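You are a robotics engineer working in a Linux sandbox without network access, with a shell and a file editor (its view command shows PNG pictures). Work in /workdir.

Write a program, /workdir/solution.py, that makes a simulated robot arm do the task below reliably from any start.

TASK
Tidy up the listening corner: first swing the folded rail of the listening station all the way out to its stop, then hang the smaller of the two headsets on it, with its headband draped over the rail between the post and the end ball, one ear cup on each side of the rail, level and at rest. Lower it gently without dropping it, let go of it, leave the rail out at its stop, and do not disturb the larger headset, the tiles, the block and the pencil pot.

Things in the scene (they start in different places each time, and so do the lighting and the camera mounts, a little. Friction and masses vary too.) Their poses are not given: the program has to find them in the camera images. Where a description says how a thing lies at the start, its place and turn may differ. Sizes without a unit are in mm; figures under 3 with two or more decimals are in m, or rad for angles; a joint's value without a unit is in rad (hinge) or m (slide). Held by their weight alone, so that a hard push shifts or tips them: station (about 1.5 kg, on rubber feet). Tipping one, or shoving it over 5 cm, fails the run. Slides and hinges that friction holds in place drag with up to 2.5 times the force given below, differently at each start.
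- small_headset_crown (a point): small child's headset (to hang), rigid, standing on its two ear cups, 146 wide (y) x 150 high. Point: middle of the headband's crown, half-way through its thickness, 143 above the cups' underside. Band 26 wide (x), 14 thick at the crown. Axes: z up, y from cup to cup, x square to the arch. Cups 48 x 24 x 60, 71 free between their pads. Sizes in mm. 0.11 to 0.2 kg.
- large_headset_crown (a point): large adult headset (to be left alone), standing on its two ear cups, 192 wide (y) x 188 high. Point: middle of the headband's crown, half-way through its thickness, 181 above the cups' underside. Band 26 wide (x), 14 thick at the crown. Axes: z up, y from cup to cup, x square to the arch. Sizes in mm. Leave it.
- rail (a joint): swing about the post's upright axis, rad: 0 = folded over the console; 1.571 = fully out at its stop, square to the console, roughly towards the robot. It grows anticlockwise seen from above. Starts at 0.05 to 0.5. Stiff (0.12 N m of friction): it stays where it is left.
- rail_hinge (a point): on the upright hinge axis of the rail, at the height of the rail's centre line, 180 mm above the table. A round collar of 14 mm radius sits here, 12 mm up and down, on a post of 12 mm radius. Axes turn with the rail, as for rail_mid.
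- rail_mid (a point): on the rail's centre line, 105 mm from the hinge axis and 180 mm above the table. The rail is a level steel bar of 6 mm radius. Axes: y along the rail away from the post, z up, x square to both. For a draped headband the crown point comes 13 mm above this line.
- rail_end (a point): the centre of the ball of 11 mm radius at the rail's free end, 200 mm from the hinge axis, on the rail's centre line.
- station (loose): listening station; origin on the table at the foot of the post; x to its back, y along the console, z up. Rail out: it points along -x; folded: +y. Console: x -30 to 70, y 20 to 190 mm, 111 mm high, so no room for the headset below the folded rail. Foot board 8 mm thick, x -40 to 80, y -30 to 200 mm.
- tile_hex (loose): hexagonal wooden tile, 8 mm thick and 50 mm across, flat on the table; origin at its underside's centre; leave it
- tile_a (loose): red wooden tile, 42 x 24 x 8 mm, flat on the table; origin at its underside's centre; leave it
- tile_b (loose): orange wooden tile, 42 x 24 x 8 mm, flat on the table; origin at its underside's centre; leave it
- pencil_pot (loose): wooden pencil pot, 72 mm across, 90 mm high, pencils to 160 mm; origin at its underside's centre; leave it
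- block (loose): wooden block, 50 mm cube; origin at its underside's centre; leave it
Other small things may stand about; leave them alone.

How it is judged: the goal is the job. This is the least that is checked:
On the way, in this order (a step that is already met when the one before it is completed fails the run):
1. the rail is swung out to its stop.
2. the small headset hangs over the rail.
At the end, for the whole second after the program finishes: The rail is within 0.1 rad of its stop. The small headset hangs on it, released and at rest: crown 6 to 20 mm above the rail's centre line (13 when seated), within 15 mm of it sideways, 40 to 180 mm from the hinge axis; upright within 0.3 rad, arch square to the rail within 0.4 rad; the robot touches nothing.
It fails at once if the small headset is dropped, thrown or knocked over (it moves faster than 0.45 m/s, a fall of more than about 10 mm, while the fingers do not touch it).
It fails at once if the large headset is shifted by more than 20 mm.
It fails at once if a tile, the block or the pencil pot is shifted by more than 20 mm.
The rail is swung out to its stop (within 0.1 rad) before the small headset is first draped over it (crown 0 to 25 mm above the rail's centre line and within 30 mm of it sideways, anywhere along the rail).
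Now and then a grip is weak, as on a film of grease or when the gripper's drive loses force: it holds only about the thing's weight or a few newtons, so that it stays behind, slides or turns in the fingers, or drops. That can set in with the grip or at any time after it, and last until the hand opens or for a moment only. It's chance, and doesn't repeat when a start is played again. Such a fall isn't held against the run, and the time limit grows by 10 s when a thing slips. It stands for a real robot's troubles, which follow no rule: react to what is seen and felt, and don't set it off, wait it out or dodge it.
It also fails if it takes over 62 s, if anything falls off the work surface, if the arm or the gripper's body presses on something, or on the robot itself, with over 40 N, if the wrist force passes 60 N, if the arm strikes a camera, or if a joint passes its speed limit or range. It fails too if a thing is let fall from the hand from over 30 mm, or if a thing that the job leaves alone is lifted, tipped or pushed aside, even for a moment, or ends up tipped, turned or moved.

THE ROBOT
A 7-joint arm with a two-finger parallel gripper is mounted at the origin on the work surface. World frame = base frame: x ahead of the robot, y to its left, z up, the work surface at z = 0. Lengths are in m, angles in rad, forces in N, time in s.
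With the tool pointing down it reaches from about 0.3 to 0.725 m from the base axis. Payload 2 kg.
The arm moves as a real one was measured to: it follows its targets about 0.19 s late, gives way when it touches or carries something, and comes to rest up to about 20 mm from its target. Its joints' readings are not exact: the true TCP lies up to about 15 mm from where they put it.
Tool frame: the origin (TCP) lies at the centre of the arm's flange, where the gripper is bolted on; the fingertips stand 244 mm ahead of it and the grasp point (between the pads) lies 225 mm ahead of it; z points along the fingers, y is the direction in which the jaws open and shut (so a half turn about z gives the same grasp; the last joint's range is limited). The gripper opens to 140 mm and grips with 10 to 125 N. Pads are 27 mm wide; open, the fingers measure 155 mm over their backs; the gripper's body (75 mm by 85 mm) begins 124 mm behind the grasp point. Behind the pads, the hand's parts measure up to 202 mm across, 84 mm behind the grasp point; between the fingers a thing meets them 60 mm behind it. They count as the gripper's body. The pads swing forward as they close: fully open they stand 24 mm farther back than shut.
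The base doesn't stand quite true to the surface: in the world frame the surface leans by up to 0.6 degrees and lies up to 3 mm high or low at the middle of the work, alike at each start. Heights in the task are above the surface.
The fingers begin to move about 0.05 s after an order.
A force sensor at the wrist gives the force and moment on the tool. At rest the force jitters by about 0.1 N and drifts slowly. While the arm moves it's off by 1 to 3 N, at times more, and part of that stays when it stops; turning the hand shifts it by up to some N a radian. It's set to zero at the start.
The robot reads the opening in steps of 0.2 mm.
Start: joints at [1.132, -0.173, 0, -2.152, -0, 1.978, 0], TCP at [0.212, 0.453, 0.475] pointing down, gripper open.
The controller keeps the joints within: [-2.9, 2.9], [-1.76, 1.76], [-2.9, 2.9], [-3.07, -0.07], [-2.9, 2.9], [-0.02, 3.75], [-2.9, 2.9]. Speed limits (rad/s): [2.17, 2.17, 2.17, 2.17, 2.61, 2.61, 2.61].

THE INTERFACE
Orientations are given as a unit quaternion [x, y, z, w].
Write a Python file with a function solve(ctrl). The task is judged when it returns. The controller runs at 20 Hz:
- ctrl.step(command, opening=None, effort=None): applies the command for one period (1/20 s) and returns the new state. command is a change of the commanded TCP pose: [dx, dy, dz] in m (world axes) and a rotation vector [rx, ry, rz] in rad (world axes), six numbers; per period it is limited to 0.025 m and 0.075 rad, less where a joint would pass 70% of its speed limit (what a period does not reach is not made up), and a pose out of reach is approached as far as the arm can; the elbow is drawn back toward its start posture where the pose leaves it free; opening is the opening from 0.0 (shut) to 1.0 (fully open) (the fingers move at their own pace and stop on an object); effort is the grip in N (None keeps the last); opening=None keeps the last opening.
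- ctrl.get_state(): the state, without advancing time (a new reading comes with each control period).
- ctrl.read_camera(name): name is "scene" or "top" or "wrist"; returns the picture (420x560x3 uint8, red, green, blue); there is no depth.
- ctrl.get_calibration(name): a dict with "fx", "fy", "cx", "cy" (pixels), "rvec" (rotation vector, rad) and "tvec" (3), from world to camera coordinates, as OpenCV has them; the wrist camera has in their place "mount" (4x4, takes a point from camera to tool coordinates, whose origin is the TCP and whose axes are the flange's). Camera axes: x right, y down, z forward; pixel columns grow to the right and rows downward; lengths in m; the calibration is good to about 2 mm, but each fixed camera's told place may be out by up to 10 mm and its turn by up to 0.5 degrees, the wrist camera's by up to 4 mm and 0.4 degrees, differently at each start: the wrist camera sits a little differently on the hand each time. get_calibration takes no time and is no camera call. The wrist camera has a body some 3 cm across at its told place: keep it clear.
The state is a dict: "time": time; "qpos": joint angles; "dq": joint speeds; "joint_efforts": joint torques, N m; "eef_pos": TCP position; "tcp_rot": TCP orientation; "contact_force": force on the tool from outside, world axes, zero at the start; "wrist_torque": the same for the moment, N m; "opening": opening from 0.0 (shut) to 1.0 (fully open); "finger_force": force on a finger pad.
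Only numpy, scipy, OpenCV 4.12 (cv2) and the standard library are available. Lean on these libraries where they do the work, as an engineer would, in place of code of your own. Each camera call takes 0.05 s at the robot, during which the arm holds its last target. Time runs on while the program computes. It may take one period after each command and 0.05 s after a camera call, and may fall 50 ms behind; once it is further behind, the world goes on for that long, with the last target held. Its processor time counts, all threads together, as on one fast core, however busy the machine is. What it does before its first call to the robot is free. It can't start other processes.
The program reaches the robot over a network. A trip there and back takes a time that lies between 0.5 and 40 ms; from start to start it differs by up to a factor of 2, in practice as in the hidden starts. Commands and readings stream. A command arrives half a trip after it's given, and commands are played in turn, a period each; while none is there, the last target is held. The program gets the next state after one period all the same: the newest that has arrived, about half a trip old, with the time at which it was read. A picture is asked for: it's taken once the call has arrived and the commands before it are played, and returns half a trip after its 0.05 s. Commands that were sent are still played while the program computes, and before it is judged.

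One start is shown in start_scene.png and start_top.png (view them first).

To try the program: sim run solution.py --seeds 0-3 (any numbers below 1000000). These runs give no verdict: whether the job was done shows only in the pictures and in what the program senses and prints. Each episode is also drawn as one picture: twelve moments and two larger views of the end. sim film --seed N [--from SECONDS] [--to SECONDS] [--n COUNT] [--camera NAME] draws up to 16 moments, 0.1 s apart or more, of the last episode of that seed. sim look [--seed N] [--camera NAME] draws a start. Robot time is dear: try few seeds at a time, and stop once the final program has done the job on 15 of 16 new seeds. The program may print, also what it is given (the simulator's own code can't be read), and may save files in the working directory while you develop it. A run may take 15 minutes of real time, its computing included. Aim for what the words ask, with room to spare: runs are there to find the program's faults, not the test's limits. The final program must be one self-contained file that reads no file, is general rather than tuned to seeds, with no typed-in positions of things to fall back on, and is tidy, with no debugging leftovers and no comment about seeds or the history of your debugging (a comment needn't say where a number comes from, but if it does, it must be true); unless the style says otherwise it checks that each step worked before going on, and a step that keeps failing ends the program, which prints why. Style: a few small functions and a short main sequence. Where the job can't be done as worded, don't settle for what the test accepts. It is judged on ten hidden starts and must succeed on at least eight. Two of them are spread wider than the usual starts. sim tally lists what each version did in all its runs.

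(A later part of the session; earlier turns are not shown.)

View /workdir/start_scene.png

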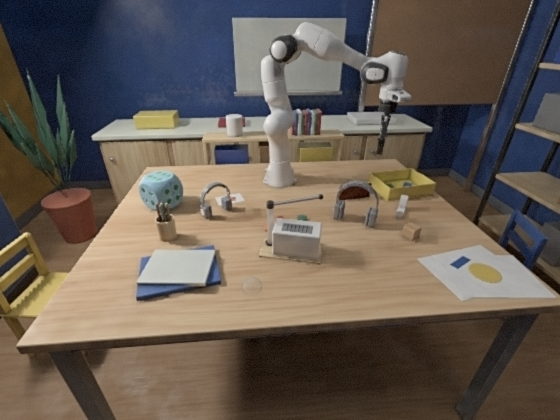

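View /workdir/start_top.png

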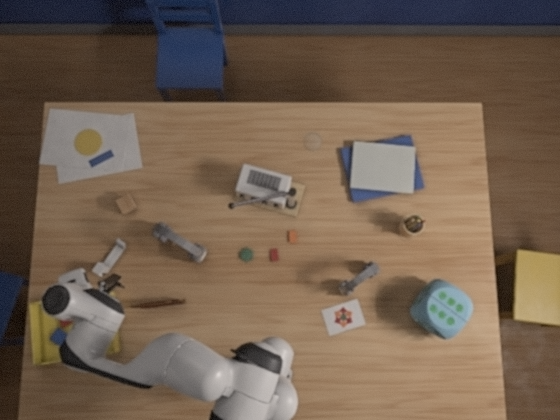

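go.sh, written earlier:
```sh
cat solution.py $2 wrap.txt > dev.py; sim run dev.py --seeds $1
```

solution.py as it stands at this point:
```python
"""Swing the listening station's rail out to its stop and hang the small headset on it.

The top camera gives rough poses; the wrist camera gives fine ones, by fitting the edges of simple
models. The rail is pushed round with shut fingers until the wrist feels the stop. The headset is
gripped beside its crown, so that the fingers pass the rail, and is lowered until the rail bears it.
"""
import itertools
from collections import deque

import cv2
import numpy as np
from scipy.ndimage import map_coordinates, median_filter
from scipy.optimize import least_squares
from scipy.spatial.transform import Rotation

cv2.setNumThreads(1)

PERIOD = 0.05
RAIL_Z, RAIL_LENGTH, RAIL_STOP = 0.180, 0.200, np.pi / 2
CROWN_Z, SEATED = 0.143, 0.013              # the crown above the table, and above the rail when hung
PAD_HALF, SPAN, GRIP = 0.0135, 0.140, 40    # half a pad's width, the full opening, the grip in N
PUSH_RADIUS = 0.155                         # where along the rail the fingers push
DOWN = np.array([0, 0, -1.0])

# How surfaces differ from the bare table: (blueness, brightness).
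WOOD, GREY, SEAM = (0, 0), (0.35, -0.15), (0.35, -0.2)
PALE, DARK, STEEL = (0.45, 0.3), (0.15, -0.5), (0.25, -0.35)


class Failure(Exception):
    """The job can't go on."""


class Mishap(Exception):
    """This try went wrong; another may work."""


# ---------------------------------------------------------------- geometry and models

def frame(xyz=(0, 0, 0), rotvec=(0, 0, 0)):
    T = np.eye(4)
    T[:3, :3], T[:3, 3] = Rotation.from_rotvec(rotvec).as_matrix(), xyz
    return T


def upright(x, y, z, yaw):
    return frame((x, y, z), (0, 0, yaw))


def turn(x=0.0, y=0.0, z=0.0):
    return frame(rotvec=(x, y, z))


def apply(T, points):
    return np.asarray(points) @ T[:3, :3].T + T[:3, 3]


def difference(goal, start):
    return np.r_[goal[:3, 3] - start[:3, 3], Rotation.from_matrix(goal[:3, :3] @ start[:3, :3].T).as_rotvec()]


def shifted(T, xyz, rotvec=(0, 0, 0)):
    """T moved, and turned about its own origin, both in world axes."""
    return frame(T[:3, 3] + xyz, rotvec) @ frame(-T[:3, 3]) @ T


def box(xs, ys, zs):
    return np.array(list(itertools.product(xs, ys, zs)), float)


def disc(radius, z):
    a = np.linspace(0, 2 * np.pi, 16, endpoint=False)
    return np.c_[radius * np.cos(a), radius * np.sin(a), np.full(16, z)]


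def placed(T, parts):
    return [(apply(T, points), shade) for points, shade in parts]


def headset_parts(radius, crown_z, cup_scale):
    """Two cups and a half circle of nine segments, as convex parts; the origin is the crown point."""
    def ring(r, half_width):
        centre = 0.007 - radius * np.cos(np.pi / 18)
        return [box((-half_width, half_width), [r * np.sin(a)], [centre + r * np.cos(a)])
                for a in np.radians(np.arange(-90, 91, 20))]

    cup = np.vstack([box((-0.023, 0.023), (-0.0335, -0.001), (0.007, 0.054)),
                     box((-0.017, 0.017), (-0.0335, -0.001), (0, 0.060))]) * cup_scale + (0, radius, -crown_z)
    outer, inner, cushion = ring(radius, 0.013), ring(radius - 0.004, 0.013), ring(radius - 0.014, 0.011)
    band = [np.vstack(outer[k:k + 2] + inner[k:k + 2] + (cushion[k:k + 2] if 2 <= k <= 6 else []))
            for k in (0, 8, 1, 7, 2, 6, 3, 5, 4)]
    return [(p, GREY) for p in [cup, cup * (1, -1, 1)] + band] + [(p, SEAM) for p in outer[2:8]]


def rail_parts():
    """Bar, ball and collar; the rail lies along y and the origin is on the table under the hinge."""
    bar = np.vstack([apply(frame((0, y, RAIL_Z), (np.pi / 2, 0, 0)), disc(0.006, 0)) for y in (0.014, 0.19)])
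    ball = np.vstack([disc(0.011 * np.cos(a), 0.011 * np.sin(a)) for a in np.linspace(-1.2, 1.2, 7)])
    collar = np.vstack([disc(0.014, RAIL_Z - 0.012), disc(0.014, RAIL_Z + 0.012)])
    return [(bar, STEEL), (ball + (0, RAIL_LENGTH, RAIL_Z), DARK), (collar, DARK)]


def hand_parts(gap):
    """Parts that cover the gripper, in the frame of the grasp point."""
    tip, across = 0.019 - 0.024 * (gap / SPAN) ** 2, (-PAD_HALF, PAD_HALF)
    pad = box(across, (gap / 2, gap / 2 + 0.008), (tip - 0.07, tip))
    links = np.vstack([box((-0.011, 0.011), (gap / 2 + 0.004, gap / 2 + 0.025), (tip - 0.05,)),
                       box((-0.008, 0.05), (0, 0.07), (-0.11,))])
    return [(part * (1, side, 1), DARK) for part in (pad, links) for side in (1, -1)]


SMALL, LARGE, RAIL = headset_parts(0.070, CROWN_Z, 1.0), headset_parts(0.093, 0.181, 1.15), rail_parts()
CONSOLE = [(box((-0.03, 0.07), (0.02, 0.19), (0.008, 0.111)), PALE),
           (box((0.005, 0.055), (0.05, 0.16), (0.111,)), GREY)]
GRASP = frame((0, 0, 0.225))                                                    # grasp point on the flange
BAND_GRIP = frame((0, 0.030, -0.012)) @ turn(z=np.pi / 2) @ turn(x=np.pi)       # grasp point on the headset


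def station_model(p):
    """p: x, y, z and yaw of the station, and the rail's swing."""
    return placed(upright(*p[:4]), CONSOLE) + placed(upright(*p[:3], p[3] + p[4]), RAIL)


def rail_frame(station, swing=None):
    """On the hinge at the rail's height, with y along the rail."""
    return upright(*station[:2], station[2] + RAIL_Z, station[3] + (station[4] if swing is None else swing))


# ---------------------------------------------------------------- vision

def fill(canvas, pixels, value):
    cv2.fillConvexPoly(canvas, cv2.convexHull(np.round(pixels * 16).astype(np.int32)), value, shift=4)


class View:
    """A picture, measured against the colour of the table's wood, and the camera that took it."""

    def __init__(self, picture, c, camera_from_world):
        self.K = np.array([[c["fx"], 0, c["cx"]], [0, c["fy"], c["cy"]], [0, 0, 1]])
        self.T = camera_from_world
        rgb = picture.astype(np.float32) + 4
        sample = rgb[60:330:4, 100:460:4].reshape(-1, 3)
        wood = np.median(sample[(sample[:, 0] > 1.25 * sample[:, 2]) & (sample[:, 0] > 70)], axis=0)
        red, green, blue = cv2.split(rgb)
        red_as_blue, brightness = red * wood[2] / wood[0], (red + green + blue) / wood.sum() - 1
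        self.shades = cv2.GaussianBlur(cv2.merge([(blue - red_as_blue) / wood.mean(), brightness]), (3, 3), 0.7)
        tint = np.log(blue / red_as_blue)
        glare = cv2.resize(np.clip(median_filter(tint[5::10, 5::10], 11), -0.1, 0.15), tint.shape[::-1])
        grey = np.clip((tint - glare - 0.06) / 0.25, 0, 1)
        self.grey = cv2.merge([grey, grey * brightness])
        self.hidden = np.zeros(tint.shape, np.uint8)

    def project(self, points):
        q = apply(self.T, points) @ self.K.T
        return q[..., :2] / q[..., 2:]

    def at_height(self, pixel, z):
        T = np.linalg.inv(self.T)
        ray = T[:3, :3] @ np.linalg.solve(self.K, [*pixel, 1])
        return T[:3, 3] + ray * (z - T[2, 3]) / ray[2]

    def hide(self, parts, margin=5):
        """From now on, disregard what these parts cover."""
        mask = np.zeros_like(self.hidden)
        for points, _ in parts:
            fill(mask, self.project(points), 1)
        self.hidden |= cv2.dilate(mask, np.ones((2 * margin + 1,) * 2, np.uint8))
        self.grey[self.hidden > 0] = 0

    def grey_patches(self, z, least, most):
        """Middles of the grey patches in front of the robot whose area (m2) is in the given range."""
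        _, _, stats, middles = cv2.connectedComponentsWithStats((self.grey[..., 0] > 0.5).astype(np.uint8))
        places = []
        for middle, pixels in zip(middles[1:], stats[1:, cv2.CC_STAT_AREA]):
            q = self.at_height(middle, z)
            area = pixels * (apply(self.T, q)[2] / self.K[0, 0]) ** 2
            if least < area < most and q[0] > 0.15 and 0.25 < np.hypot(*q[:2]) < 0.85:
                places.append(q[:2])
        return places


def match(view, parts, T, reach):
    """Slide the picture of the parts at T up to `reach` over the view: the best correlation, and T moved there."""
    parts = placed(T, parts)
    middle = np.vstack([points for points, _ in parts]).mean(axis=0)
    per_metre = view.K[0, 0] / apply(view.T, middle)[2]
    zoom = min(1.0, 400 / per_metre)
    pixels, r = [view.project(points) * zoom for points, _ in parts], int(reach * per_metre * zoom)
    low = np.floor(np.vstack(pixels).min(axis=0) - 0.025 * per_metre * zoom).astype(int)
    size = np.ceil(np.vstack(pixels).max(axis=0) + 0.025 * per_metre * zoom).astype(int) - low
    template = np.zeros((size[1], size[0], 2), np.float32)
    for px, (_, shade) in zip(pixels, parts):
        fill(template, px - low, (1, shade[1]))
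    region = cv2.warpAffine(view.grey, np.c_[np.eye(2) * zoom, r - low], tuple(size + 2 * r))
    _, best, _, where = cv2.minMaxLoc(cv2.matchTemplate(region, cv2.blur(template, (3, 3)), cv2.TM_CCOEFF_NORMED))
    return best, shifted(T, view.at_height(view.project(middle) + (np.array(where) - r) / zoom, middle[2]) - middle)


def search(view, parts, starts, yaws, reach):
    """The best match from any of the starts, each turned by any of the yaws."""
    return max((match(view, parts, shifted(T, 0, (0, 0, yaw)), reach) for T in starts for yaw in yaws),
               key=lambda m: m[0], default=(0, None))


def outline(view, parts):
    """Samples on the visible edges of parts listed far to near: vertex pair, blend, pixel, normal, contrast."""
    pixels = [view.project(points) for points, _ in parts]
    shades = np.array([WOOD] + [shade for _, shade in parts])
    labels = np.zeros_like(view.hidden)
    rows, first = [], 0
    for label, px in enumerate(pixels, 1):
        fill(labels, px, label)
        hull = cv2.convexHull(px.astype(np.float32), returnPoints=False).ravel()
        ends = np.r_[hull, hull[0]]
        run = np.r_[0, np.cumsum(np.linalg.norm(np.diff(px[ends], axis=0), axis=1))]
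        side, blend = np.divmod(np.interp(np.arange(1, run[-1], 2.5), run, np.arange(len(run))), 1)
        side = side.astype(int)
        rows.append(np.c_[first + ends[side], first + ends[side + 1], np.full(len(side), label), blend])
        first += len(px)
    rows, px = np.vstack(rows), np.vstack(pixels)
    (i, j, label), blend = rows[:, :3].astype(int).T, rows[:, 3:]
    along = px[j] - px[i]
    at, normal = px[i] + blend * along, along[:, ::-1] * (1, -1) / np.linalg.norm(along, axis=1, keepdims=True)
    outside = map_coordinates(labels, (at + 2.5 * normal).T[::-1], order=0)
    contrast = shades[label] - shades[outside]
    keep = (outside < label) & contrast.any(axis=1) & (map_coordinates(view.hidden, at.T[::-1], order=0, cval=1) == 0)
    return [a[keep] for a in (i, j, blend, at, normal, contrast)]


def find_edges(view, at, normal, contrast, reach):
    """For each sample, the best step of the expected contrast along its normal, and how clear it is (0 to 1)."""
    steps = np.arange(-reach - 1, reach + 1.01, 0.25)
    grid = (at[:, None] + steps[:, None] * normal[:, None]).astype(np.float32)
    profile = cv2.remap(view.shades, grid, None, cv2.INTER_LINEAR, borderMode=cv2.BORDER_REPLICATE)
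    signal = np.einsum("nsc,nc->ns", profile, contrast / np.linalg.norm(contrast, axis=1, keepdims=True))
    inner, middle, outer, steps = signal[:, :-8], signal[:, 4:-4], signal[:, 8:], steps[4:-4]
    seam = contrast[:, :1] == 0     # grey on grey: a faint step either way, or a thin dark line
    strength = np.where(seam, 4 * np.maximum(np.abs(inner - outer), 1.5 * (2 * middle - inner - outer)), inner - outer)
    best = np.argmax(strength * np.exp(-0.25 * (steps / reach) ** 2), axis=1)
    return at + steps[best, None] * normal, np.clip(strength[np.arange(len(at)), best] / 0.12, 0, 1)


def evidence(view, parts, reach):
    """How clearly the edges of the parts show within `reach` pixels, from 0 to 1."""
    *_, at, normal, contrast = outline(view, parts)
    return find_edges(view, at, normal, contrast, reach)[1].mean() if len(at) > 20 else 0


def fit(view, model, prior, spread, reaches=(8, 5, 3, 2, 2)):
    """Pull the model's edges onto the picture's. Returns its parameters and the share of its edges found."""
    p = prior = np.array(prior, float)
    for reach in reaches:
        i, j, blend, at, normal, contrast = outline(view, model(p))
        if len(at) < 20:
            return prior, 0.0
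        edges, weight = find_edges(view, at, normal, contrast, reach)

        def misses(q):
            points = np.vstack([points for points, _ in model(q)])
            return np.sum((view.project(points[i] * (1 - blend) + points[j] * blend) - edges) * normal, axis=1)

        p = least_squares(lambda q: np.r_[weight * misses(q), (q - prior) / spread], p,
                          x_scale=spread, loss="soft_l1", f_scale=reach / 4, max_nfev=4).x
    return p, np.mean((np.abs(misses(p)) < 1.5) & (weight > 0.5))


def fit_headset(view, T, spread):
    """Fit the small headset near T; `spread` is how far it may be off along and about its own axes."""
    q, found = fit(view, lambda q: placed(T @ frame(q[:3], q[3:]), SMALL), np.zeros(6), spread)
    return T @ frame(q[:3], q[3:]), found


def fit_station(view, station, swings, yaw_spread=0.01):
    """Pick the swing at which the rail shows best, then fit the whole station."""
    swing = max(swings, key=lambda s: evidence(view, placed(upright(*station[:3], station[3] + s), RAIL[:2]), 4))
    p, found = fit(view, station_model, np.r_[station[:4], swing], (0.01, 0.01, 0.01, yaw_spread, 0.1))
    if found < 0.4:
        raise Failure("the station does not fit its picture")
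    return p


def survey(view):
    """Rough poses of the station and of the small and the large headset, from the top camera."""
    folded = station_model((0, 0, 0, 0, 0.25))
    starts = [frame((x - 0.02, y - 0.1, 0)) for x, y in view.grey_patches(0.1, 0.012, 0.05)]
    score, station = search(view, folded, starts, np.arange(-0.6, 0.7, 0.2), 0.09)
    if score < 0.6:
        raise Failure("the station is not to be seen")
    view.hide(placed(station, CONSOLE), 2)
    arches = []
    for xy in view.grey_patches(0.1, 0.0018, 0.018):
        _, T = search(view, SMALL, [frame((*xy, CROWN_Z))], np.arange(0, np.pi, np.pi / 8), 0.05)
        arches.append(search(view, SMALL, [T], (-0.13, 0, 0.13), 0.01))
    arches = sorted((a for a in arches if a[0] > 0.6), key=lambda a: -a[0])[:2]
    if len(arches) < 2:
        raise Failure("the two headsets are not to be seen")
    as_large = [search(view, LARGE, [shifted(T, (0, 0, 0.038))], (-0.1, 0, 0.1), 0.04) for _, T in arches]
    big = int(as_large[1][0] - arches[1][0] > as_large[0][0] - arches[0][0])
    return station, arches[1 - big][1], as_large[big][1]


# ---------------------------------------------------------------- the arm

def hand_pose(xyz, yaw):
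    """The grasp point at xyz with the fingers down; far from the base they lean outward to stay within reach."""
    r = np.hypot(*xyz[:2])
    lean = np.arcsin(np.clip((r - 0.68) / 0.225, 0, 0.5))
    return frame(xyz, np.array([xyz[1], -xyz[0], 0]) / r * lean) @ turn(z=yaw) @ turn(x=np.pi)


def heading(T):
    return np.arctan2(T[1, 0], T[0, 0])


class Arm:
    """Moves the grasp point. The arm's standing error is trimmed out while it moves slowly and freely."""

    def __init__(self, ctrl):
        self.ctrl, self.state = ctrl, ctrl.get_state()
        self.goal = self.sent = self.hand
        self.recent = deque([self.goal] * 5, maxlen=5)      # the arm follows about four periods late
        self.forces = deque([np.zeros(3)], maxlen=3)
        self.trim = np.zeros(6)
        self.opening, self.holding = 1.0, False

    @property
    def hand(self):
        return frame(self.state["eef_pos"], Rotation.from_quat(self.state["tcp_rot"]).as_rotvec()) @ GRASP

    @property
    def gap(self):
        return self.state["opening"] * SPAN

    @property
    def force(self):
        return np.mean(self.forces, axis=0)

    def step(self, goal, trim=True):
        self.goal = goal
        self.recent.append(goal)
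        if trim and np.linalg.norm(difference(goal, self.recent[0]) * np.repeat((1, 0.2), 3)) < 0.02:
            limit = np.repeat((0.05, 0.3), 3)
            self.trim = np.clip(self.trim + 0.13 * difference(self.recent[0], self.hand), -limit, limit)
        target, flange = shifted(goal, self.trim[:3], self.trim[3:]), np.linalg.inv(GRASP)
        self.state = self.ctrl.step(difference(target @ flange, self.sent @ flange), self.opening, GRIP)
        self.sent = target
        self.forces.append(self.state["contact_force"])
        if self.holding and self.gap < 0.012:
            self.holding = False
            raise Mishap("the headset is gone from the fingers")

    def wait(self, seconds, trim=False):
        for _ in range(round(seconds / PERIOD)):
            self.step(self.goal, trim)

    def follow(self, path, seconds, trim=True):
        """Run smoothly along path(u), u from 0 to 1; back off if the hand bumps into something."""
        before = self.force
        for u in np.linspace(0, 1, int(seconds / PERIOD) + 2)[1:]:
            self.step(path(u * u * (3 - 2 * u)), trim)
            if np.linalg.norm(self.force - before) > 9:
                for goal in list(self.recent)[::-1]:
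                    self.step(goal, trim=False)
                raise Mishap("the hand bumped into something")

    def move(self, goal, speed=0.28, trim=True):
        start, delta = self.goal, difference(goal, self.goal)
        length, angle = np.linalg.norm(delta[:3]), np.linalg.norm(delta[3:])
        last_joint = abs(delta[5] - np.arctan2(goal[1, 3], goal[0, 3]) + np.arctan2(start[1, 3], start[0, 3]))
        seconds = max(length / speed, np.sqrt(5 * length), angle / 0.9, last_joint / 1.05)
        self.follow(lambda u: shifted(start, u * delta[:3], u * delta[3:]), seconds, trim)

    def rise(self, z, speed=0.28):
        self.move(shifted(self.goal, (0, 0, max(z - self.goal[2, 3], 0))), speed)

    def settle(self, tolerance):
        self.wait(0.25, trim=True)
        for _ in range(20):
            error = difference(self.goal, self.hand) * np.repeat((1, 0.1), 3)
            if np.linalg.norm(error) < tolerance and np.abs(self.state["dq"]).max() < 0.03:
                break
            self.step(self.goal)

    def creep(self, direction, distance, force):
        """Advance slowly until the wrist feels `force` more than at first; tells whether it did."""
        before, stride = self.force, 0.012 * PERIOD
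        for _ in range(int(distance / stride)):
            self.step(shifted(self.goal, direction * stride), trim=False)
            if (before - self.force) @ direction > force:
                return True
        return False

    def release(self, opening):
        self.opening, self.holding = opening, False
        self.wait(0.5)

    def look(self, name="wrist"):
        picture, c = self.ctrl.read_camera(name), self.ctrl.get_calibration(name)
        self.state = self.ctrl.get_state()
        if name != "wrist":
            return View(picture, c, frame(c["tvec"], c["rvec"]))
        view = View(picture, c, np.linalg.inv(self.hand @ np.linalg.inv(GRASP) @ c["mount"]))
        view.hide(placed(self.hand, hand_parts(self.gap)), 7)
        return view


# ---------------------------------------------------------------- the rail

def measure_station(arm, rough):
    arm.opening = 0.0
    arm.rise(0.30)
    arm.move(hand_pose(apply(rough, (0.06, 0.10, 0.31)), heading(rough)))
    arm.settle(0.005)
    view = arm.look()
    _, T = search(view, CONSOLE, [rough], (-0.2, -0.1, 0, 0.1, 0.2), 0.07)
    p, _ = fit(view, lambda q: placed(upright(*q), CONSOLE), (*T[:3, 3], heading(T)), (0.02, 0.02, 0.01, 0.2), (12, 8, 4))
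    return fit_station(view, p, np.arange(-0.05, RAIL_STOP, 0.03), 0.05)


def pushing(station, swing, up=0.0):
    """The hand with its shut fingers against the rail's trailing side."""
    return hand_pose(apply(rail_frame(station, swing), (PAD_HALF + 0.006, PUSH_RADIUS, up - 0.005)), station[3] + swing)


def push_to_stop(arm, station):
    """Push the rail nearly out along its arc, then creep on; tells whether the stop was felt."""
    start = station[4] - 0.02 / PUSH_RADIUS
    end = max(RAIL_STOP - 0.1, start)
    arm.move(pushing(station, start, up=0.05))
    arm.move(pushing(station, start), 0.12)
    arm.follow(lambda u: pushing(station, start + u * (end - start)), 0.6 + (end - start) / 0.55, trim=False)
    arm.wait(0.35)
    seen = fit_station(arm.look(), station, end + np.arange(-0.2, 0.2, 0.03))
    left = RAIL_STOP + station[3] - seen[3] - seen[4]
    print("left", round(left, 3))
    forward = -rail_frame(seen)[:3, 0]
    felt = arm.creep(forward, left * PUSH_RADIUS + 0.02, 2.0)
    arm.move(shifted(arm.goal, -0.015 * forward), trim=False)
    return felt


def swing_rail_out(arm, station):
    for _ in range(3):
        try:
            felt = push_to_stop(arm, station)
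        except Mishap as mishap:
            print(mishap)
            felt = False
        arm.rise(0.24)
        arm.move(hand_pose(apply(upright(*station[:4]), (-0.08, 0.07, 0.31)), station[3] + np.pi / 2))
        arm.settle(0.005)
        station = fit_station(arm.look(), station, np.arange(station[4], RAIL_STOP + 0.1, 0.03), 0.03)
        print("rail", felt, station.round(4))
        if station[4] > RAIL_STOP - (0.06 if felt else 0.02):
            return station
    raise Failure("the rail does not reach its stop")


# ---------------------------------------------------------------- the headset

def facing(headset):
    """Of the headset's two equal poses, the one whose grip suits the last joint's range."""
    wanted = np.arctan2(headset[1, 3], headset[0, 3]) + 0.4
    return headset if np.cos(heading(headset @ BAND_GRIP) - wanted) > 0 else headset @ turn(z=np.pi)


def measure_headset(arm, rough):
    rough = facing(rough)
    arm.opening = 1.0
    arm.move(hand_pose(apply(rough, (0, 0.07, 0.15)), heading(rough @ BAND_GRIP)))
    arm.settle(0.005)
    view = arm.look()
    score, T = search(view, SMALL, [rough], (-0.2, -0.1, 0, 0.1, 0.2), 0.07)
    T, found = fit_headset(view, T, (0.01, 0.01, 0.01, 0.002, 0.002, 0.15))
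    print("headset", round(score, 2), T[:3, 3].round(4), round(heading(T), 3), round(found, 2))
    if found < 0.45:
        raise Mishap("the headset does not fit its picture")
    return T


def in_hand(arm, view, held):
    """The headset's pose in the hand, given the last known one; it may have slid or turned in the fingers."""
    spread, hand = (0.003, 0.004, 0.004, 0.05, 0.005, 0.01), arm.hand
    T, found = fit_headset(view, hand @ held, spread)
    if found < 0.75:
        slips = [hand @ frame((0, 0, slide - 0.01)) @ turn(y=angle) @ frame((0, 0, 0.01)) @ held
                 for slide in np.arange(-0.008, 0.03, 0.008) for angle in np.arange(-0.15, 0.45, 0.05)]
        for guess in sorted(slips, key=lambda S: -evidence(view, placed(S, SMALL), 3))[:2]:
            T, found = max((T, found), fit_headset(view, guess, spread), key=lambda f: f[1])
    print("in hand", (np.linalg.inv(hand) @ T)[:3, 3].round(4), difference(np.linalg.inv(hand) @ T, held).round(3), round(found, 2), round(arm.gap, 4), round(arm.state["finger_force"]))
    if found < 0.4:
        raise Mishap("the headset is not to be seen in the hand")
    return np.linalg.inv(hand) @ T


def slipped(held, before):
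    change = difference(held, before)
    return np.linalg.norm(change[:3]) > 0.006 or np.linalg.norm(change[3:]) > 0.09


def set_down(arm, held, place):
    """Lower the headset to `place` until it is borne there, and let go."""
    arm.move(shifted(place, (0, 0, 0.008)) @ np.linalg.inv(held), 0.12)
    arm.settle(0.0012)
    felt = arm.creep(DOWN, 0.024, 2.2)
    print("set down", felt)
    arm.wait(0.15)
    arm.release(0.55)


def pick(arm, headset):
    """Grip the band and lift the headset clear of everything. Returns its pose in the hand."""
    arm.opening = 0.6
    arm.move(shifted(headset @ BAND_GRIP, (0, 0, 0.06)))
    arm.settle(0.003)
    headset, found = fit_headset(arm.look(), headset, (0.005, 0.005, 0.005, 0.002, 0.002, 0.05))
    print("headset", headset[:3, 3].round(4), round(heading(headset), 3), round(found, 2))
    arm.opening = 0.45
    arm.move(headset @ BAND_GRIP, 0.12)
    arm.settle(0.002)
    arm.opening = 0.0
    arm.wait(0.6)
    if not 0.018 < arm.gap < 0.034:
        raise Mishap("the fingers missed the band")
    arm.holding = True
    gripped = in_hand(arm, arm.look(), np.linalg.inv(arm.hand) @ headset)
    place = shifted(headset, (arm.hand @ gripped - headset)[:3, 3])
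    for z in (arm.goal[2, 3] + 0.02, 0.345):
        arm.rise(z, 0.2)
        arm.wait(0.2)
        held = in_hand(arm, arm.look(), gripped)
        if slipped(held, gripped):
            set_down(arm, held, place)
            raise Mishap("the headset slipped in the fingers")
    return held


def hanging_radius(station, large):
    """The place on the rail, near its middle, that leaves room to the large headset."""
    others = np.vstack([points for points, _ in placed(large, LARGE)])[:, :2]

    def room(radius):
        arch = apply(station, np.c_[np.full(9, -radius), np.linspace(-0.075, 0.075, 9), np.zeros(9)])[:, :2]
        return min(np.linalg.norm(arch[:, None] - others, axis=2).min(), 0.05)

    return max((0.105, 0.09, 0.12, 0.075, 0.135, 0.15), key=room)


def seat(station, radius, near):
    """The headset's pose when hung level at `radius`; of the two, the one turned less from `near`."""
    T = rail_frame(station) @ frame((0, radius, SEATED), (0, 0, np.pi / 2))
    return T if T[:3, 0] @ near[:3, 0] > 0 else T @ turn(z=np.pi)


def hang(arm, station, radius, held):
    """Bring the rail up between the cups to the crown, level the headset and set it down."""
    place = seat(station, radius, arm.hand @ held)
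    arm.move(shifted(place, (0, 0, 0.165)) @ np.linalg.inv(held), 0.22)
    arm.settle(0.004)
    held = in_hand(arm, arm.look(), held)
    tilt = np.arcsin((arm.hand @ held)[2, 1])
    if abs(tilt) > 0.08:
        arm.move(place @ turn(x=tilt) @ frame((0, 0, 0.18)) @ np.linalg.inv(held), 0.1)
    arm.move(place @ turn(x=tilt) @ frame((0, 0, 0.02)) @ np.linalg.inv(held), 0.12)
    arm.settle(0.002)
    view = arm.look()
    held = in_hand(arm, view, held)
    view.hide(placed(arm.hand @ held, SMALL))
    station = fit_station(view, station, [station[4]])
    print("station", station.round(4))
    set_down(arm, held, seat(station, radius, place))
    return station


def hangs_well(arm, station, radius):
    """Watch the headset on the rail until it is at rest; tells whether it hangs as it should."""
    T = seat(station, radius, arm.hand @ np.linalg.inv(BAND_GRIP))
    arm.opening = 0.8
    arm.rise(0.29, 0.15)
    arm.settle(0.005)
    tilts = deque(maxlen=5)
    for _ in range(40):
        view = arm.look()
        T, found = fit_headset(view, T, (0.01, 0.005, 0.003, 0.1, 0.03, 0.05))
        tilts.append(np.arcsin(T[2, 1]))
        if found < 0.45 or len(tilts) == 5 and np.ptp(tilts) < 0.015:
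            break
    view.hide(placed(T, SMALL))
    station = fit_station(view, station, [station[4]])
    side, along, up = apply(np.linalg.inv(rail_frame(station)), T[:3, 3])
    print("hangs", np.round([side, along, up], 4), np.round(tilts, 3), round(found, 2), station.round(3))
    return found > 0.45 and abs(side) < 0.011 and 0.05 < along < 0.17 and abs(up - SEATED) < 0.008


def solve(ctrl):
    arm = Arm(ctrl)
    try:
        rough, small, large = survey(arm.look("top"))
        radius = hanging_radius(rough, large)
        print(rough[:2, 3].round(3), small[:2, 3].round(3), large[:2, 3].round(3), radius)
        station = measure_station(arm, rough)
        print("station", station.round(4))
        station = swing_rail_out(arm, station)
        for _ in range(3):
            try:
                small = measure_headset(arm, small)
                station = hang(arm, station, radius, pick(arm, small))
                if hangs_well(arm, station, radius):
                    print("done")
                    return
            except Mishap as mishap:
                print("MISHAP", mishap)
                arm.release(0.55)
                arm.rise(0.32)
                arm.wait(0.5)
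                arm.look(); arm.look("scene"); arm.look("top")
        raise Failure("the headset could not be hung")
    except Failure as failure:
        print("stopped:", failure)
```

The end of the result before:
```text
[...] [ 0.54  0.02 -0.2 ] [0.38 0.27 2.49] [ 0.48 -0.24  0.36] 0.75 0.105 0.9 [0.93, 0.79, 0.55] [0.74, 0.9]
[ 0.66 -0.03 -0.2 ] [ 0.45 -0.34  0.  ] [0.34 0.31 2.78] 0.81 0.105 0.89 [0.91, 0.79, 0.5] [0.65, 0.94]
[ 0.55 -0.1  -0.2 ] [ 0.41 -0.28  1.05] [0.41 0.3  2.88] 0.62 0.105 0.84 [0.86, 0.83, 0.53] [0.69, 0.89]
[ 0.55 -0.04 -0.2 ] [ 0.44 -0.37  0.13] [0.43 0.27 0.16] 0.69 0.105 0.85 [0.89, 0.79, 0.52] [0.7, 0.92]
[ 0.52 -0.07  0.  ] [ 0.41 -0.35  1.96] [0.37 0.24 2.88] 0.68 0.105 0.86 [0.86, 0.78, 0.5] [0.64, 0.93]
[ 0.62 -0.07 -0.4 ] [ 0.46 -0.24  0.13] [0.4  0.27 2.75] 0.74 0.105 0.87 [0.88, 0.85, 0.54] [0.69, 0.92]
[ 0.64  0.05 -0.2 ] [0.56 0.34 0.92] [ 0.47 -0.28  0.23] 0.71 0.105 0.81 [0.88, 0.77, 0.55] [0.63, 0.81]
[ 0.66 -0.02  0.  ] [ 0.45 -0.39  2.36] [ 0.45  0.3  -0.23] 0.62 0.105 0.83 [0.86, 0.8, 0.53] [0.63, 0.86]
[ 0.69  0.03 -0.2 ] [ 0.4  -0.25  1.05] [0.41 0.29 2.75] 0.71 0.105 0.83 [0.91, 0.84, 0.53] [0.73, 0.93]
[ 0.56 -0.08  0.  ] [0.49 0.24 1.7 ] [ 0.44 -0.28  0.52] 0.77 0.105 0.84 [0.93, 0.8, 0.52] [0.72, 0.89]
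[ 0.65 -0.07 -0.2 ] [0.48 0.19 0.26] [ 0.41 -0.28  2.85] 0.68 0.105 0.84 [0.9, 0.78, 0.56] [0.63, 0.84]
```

```bash
cd /workdir; sh go.sh 10-13
```

```text
seed 10: ran (36.53 s, 0.92 s of it while the program computed)
  peaks (forces smoothed over 0.04 s; joint_speed as a share of its limit): {'wrist_N': 3.82, 'joint_speed': 0.37}
  printed:
      0.0 [ 0.634 -0.08 ] [0.448 0.258] [ 0.425 -0.234] 0.105
      4.8 station [ 0.6427 -0.0993  0.0035 -0.2688  0.2984]
      9.6 left 0.161
     15.0 rail True [ 0.6449 -0.0966  0.0059 -0.2579  1.5778]
     17.7 headset 0.96 [0.4652 0.2506 0.152 ] 0.717 0.87
     19.9 headset [0.4639 0.2524 0.1492] 0.721 0.94
     22.4 in hand [-0.0288  0.0022 -0.0156] [ 0.001  0.005 -0.002  0.025 -0.     0.006] 0.95 0.0249 39
     23.0 in hand [-0.0288  0.0022 -0.0158] [ 0.     0.    -0.     0.001 -0.    -0.001] 0.93 0.0249 39
     24.3 in hand [-0.0289  0.0023 -0.017 ] [-0.     0.    -0.001  0.     0.004  0.003] 0.91 0.0249 39
     27.2 in hand [-0.0287  0.0023 -0.0168] [ 0.    -0.     0.    -0.001  0.003 -0.002] 0.9 0.0249 39
     29.8 in hand [-0.0284  0.0022 -0.0157] [ 0.    -0.     0.001 -0.    -0.009  0.001] 0.87 0.0249 39
     29.8 station [ 0.6464 -0.0927  0.006  -0.2571  1.5868]
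     32.6 set down True
     34.7 hangs [0.0006 0.1023 0.0142] [ 0.004  0.005  0.002 -0.005 -0.008] 0.85 [ 0.645 -0.095  0.005 -0.269  1.595]
     34.7 done
    data/r2262973.pkl
seed 11: ran (37.44 s, 0.89 s of it while the program computed)
  peaks (forces smoothed over 0.04 s; joint_speed as a share of its limit): {'wrist_N': 3.64, 'joint_speed': 0.6}
  printed:
      0.0 [ 0.54  -0.152] [0.412 0.353] [ 0.369 -0.313] 0.135
      4.8 station [ 0.5653 -0.1668  0.0028 -0.322   0.1303]
     10.0 left 0.146
     15.4 rail True [ 0.5611 -0.1657  0.002  -0.3126  1.5827]
     18.6 headset 0.95 [0.4426 0.3499 0.1476] -1.408 0.87
     20.7 headset [0.4408 0.3512 0.1495] -1.4 0.97
     23.2 in hand [-0.0333 -0.0011 -0.0128] [-0.001 -0.002 -0.001 -0.004  0.002 -0.002] 0.94 0.0246 39
     23.8 in hand [-0.0333 -0.0012 -0.0124] [-0.    -0.     0.    -0.     0.001 -0.   ] 0.94 0.0246 39
     25.1 in hand [-0.0334 -0.0012 -0.013 ] [-0.    -0.    -0.     0.002  0.002 -0.005] 0.95 0.0246 39
     28.6 in hand [-0.0335 -0.0011 -0.0133] [-0.     0.    -0.    -0.005  0.002  0.008] 0.81 0.0246 39
     31.2 in hand [-0.0336 -0.001  -0.0137] [-0.     0.    -0.     0.001 -0.     0.   ] 0.85 0.0246 39
     31.2 station [ 0.5625 -0.1642  0.0043 -0.2949  1.5694]
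     33.6 set down True
     35.7 hangs [0.0009 0.1365 0.011 ] [-0.03  -0.027 -0.026 -0.016 -0.018] 0.86 [ 0.561 -0.166  0.004 -0.304  1.575]
     35.7 done
    data/r2263019.pkl
seed 12: ran (37.8 s, 0.62 s of it while the program computed)
  peaks (forces smoothed over 0.04 s; joint_speed as a share of its limit): {'wrist_N': 3.27, 'joint_speed': 0.41}
  printed:
      0.0 [0.662 0.021] [ 0.388 -0.379] [0.364 0.334] 0.105
      4.5 station [ 0.6588  0.0048  0.0097 -0.2607  0.2263]
      9.4 left 0.136
     15.1 rail True [ 6.624e-01 -1.100e-03  1.200e-02 -2.481e-01  1.575e+00]
     18.1 headset 0.91 [ 0.3861 -0.4014  0.149 ] -1.247 0.87
     20.3 headset [ 0.3882 -0.4004  0.1509] -1.244 0.82
     22.8 in hand [-0.0315  0.0001 -0.0121] [0.    0.004 0.001 0.016 0.007 0.022] 0.86 0.0246 40
     23.4 in hand [-0.0313  0.0002 -0.0119] [ 0.     0.     0.     0.002 -0.002 -0.002] 0.86 0.0246 40
     24.7 in hand [-0.0315  0.0002 -0.013 ] [-0.     0.    -0.001  0.003 -0.    -0.006] 0.88 0.0246 40
     28.2 in hand [-0.032   0.0001 -0.0125] [-0.    -0.     0.001  0.008  0.007 -0.005] 0.89 0.0246 40
     30.8 in hand [-0.0319  0.0001 -0.012 ] [ 0.    -0.     0.     0.001 -0.001 -0.   ] 0.85 0.0246 40
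     30.8 station [ 0.6634  0.0026  0.0118 -0.25    1.5873]
     33.9 set down True
     36.1 hangs [0.0007 0.1026 0.0114] [ 0.002  0.005  0.004  0.    -0.001] 0.92 [ 0.663  0.     0.012 -0.239  1.571]
     36.1 done
    data/r2263013.pkl
seed 13: ran (37.84 s, 0.89 s of it while the program computed)
  peaks (forces smoothed over 0.04 s; joint_speed as a share of its limit): {'wrist_N': 3.78, 'joint_speed': 0.6}
  printed:
      0.0 [ 0.654 -0.084] [0.489 0.285] [ 0.465 -0.31 ] 0.105
      4.7 station [ 0.6395 -0.1018  0.0081 -0.2139  0.0964]
      9.9 left 0.166
     15.9 rail True [ 0.6371 -0.1095  0.0095 -0.2043  1.5769]
     18.9 headset 0.96 [0.4841 0.2727 0.1529] -1.427 0.86
     21.1 headset [0.4836 0.274  0.1584] -1.427 0.84
     23.5 in hand [-0.0315 -0.002  -0.0053] [-0.001 -0.002  0.005 -0.005  0.002 -0.004] 0.94 0.0244 39
     24.2 in hand [-0.0316 -0.0019 -0.0059] [-0.     0.    -0.001 -0.002  0.001 -0.   ] 0.97 0.0244 39
     25.5 in hand [-0.0317 -0.0018 -0.0068] [-0.     0.    -0.001 -0.     0.001 -0.001] 0.92 0.0244 39
     28.6 in hand [-0.0317 -0.0018 -0.008 ] [ 0.     0.    -0.001  0.002 -0.005 -0.002] 0.87 0.0244 39
     31.3 in hand [-0.0318 -0.002  -0.0074] [-0.    -0.     0.001  0.001  0.001 -0.003] 0.79 0.0244 39
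     31.3 station [ 0.6388 -0.1059  0.0092 -0.197   1.5787]
     33.9 set down True
     36.0 hangs [0.0011 0.1024 0.0167] [-0.021 -0.018 -0.014 -0.015 -0.017] 0.82 [ 0.638 -0.109  0.008 -0.212  1.591]
     36.0 done
    data/r2262962.pkl
seed 10 drawn, picture: /workdir/pics/film_23_10.png
seed 11 drawn, picture: /workdir/pics/film_23_11.png
seed 12 drawn, picture: /workdir/pics/film_23_12.png
seed 13 drawn, picture: /workdir/pics/film_23_13.png
4 run
```

```bash
cd /workdir; sed -i 's/end = max(RAIL_STOP - 0.1, start)/end = max(RAIL_STOP - 0.06, start)/' solution.py; sh go.sh 14-21 > o.txt; grep -v -e 'station \[' -e drawn -e printed o.txt | cut -c1-130
```

```text
seed 14: ran (36.43 s, 1.2 s of it while the program computed)
  peaks (forces smoothed over 0.04 s; joint_speed as a share of its limit): {'wrist_N': 4.33, 'joint_speed': 0.55}
      0.0 [0.571 0.031] [ 0.468 -0.331] [0.392 0.317] 0.105
      9.0 left 0.086
     13.7 rail True [0.5672 0.0123 0.0077 0.0588 1.5818]
     17.6 headset 0.93 [ 0.4705 -0.352   0.1493] -2.091 0.88
     19.7 headset [ 0.4713 -0.3509  0.1524] -2.089 0.83
     22.2 in hand [-0.0339 -0.0011 -0.006 ] [ 0.    -0.001  0.005  0.005 -0.003 -0.003] 0.91 0.0242 39
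     22.9 in hand [-0.0337 -0.0011 -0.0058] [ 0.    -0.     0.     0.003 -0.001 -0.005] 0.96 0.0242 39
     24.1 in hand [-0.034  -0.0009 -0.008 ] [-0.     0.    -0.002  0.005  0.011 -0.   ] 0.85 0.0242 39
     27.0 in hand [-0.0347 -0.0007 -0.0084] [-0.001  0.    -0.     0.003  0.007  0.003] 0.83 0.0242 39
     29.4 in hand [-0.0347 -0.0005 -0.0108] [ 0.     0.    -0.002 -0.003  0.006  0.003] 0.79 0.0242 39
     32.0 set down True
     34.4 hangs [-0.0009  0.1034  0.0157] [-0.021 -0.012 -0.01  -0.007 -0.008] 0.82 [0.568 0.008 0.006 0.062 1.579]
     34.4 done
    data/r2263752.pkl
seed 15: ran (36.41 s, 1.3 s of it while the program computed)
  peaks (forces smoothed over 0.04 s; joint_speed as a share of its limit): {'wrist_N': 3.92, 'joint_speed': 0.45}
      0.0 [0.538 0.022] [0.376 0.274] [ 0.475 -0.242] 0.105
      9.1 left 0.072
     14.7 rail False [ 0.5448  0.0031  0.011  -0.2513  1.5748]
     17.2 headset 0.92 [0.3953 0.2669 0.1515] -0.71 0.83
     19.4 headset [0.3929 0.2682 0.1524] -0.709 0.89
     21.9 in hand [-0.0343  0.0032 -0.0125] [-0.     0.004 -0.002  0.031 -0.001  0.004] 0.89 0.0244 39
     22.6 in hand [-0.0344  0.0031 -0.0123] [-0.    -0.     0.     0.001  0.001 -0.002] 0.91 0.0244 39
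     23.9 in hand [-0.0345  0.0032 -0.0127] [-0.    -0.    -0.    -0.002  0.002  0.004] 0.92 0.0244 39
     26.3 in hand [-0.0344  0.0032 -0.0121] [ 0.     0.     0.001 -0.    -0.003  0.002] 0.85 0.0244 39
     28.9 in hand [-0.0344  0.0032 -0.012 ] [ 0.    -0.     0.    -0.001  0.002  0.001] 0.85 0.0244 39
     31.9 set down True
     34.5 hangs [0.001  0.1033 0.0158] [0.02  0.011 0.01  0.01  0.009] 0.74 [ 0.545  0.005  0.009 -0.266  1.597]
     34.5 done
    data/r2263838.pkl
seed 16: ran (38.5 s, 1.25 s of it while the program computed)
  peaks (forces smoothed over 0.04 s; joint_speed as a share of its limit): {'wrist_N': 3.25, 'joint_speed': 0.41}
      0.0 [ 0.658 -0.026] [ 0.448 -0.343] [0.339 0.302] 0.105
      9.5 left 0.104
     14.8 rail True [ 0.6772 -0.0261  0.0111 -0.1749  1.5791]
     19.5 headset 0.95 [ 0.4562 -0.3459  0.1467] 3.101 0.9
     21.6 headset [ 0.4568 -0.3441  0.1497] 3.107 0.89
     24.1 in hand [-0.0331  0.0007 -0.0108] [-0.002 -0.002 -0.     0.004  0.007 -0.003] 0.85 0.0244 39
     24.7 in hand [-0.0332  0.0006 -0.0108] [-0.    -0.     0.     0.001  0.002 -0.002] 0.87 0.0244 39
     26.0 in hand [-0.033   0.0008 -0.0131] [ 0.     0.    -0.002  0.001  0.001 -0.001] 0.9 0.0244 39
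     29.0 in hand [-0.033   0.0008 -0.0103] [-0.    -0.     0.003 -0.004  0.     0.009] 0.89 0.0244 39
     31.6 in hand [-0.0331  0.0006 -0.0115] [-0.    -0.    -0.001  0.004 -0.004 -0.011] 0.88 0.0244 39
     34.6 set down True
     36.6 hangs [-1.000e-04  1.022e-01  1.510e-02] [-0.002 -0.004  0.001  0.008  0.009] 0.9 [ 0.677 -0.032  0.01  -0.177  1.582]
     36.6 done
    data/r2263782.pkl
seed 17: ran (37.42 s, 1.07 s of it while the program computed)
  peaks (forces smoothed over 0.04 s; joint_speed as a share of its limit): {'wrist_N': 4.41, 'joint_speed': 0.58}
      0.0 [ 0.547 -0.104] [ 0.404 -0.278] [0.406 0.301] 0.105
      9.7 left 0.1
     14.6 rail True [ 0.5647 -0.1271  0.0095 -0.1655  1.5749]
     18.3 headset 0.94 [ 0.4162 -0.2958  0.1518] -2.159 0.78
     20.1 headset [ 0.416  -0.294   0.1513] -2.152 0.82
     22.6 in hand [-0.0338  0.0001 -0.0104] [ 0.002  0.     0.002  0.016 -0.013 -0.004] 0.78 0.0244 39
     23.3 in hand [-0.0336  0.     -0.0111] [ 0.    -0.    -0.001  0.001 -0.005 -0.003] 0.77 0.0244 39
     24.6 in hand [-0.0338  0.0004 -0.0129] [ 0.     0.    -0.002  0.002  0.007  0.004] 0.83 0.0244 39
     27.3 in hand [-0.0349  0.0003 -0.0119] [-0.001 -0.     0.001  0.002  0.008 -0.004] 0.8 0.0244 39
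     29.9 in hand [-0.0341  0.0002 -0.0104] [ 0.001 -0.     0.002  0.002 -0.007 -0.001] 0.8 0.0244 39
     32.8 set down True
     35.4 hangs [0.0009 0.1067 0.0152] [0.01  0.012 0.009 0.011 0.011] 0.88 [ 0.566 -0.125  0.009 -0.166  1.574]
     35.4 done
    data/r2263778.pkl
seed 18: ran (38.2 s, 1.3 s of it while the program computed)
  peaks (forces smoothed over 0.04 s; joint_speed as a share of its limit): {'wrist_N': 3.81, 'joint_speed': 0.35}
      0.0 [ 0.548 -0.044] [ 0.443 -0.373] [0.43  0.272] 0.105
      9.0 left 0.096
     13.8 rail True [ 0.5446 -0.0532  0.0093 -0.2915  1.5772]
     18.3 headset 0.94 [ 0.4411 -0.3972  0.1487] 3.137 0.76
     20.4 headset [ 0.4417 -0.3949  0.1514] -3.141 0.85
     23.0 in hand [-0.0329 -0.0006 -0.01  ] [-0.001 -0.003  0.001 -0.002  0.    -0.011] 0.72 0.0244 39
     23.9 in hand [-0.0331 -0.0006 -0.0105] [-0.    -0.    -0.001  0.001  0.    -0.004] 0.85 0.0244 39
     25.2 in hand [-0.0332 -0.0004 -0.0102] [-0.     0.    -0.    -0.004  0.005  0.005] 0.93 0.0244 39
     28.2 in hand [-0.0333 -0.0006 -0.0101] [-0.    -0.     0.    -0.     0.008 -0.002] 0.83 0.0244 39
     30.8 in hand [-0.0335 -0.0005 -0.0099] [-0.     0.     0.    -0.001  0.004  0.003] 0.75 0.0244 39
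     33.7 set down True
     36.2 hangs [-0.001   0.1025  0.0128] [-0.013 -0.    -0.004 -0.002 -0.004] 0.82 [ 0.544 -0.059  0.01  -0.294  1.579]
     36.2 done
    data/r2264384.pkl
seed 19: ran (37.7 s, 1.02 s of it while the program computed)
  peaks (forces smoothed over 0.04 s; joint_speed as a share of its limit): {'wrist_N': 4.3, 'joint_speed': 0.43}
      0.0 [ 0.619 -0.075] [ 0.458 -0.241] [0.397 0.272] 0.105
      9.8 left 0.087
     14.7 rail True [ 0.6235 -0.109   0.0082 -0.3052  1.5753]
     19.1 headset 0.9 [ 0.4471 -0.2654  0.1465] -3.07 0.82
     21.3 headset [ 0.4483 -0.2638  0.1479] -3.065 0.85
     23.8 in hand [-0.0328  0.002  -0.0121] [ 0.    -0.002  0.001  0.004 -0.016 -0.003] 0.81 0.0246 39
     24.4 in hand [-0.0331  0.0019 -0.0117] [-0.    -0.     0.    -0.     0.017 -0.   ] 0.91 0.0246 39
     25.7 in hand [-0.033   0.0019 -0.0127] [-0.    -0.    -0.001  0.001  0.008 -0.004] 0.94 0.0246 39
     28.0 in hand [-0.0333  0.002  -0.0126] [-0.     0.     0.     0.001  0.004  0.002] 0.9 0.0246 39
     30.5 in hand [-0.0336  0.0023 -0.013 ] [-0.     0.    -0.     0.001  0.004  0.004] 0.84 0.0246 39
     33.4 set down True
     35.9 hangs [0.0004 0.103  0.0118] [-0.     0.004  0.002  0.    -0.   ] 0.85 [ 0.62  -0.109  0.008 -0.304  1.579]
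     35.9 done
    data/r2264402.pkl
seed 20: ran (36.52 s, 1.02 s of it while the program computed)
  peaks (forces smoothed over 0.04 s; joint_speed as a share of its limit): {'wrist_N': 5.01, 'joint_speed': 0.31}
      0.0 [ 0.52  -0.074] [ 0.415 -0.353] [0.365 0.241] 0.105
      9.4 left 0.106
     14.6 rail True [ 0.5184 -0.0729  0.008  -0.0782  1.5795]
     17.3 headset 0.94 [ 0.4154 -0.3504  0.1484] -1.141 0.85
     19.5 headset [ 0.4157 -0.3493  0.1488] -1.135 0.92
     22.0 in hand [-0.0314 -0.0004 -0.0118] [ 0.001  0.003 -0.001  0.019  0.001  0.01 ] 0.93 0.0244 40
     22.6 in hand [-0.0315 -0.0004 -0.0116] [-0.     0.     0.     0.001  0.004  0.002] 0.91 0.0244 40
     23.9 in hand [-0.0314 -0.0001 -0.0119] [ 0.     0.    -0.    -0.001  0.006  0.006] 0.88 0.0244 40
     26.6 in hand [-0.0309  0.0001 -0.0132] [ 0.     0.    -0.001 -0.001 -0.012  0.007] 0.87 0.0244 40
     29.3 in hand [-0.0305 -0.0002 -0.0124] [ 0.    -0.     0.001  0.001 -0.    -0.008] 0.81 0.0244 40
     31.9 set down True
     34.5 hangs [-0.0005  0.1032  0.0145] [0.025 0.019 0.015 0.02  0.014] 0.79 [ 0.518 -0.073  0.007 -0.077  1.582]
     34.5 done
    data/r2264403.pkl
seed 21: ran (36.48 s, 1.14 s of it while the program computed)
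  peaks (forces smoothed over 0.04 s; joint_speed as a share of its limit): {'wrist_N': 3.91, 'joint_speed': 0.39}
      0.0 [0.638 0.055] [0.558 0.339] [ 0.472 -0.276] 0.105
      9.4 left 0.103
     14.6 rail True [ 0.6183  0.0337  0.0113 -0.2796  1.5703]
     17.4 headset 0.93 [0.5515 0.3177 0.1575] 0.828 0.83
     19.3 headset [0.5498 0.3195 0.1552] 0.836 0.8
     21.9 in hand [-0.028  -0.0006 -0.0101] [ 0.002  0.003  0.001  0.005 -0.009  0.01 ] 0.87 0.0246 39
     22.5 in hand [-0.0278 -0.0006 -0.0094] [ 0.    -0.     0.001  0.     0.     0.001] 0.86 0.0246 39
     23.8 in hand [-0.028  -0.0005 -0.0103] [ 0.     0.    -0.     0.002  0.    -0.001] 0.88 0.0246 39
     26.3 in hand [-0.0281 -0.0005 -0.0109] [-0.    -0.    -0.001  0.     0.005 -0.005] 0.89 0.0246 39
     29.0 in hand [-0.0284 -0.0004 -0.012 ] [-0.     0.    -0.001 -0.001  0.006  0.005] 0.77 0.0246 39
     32.2 set down True
     34.4 hangs [0.0033 0.1029 0.0137] [-0.036 -0.032 -0.03  -0.032 -0.033] 0.77 [ 0.619  0.035  0.009 -0.287  1.582]
     34.4 done
    data/r2264425.pkl
8 run
```

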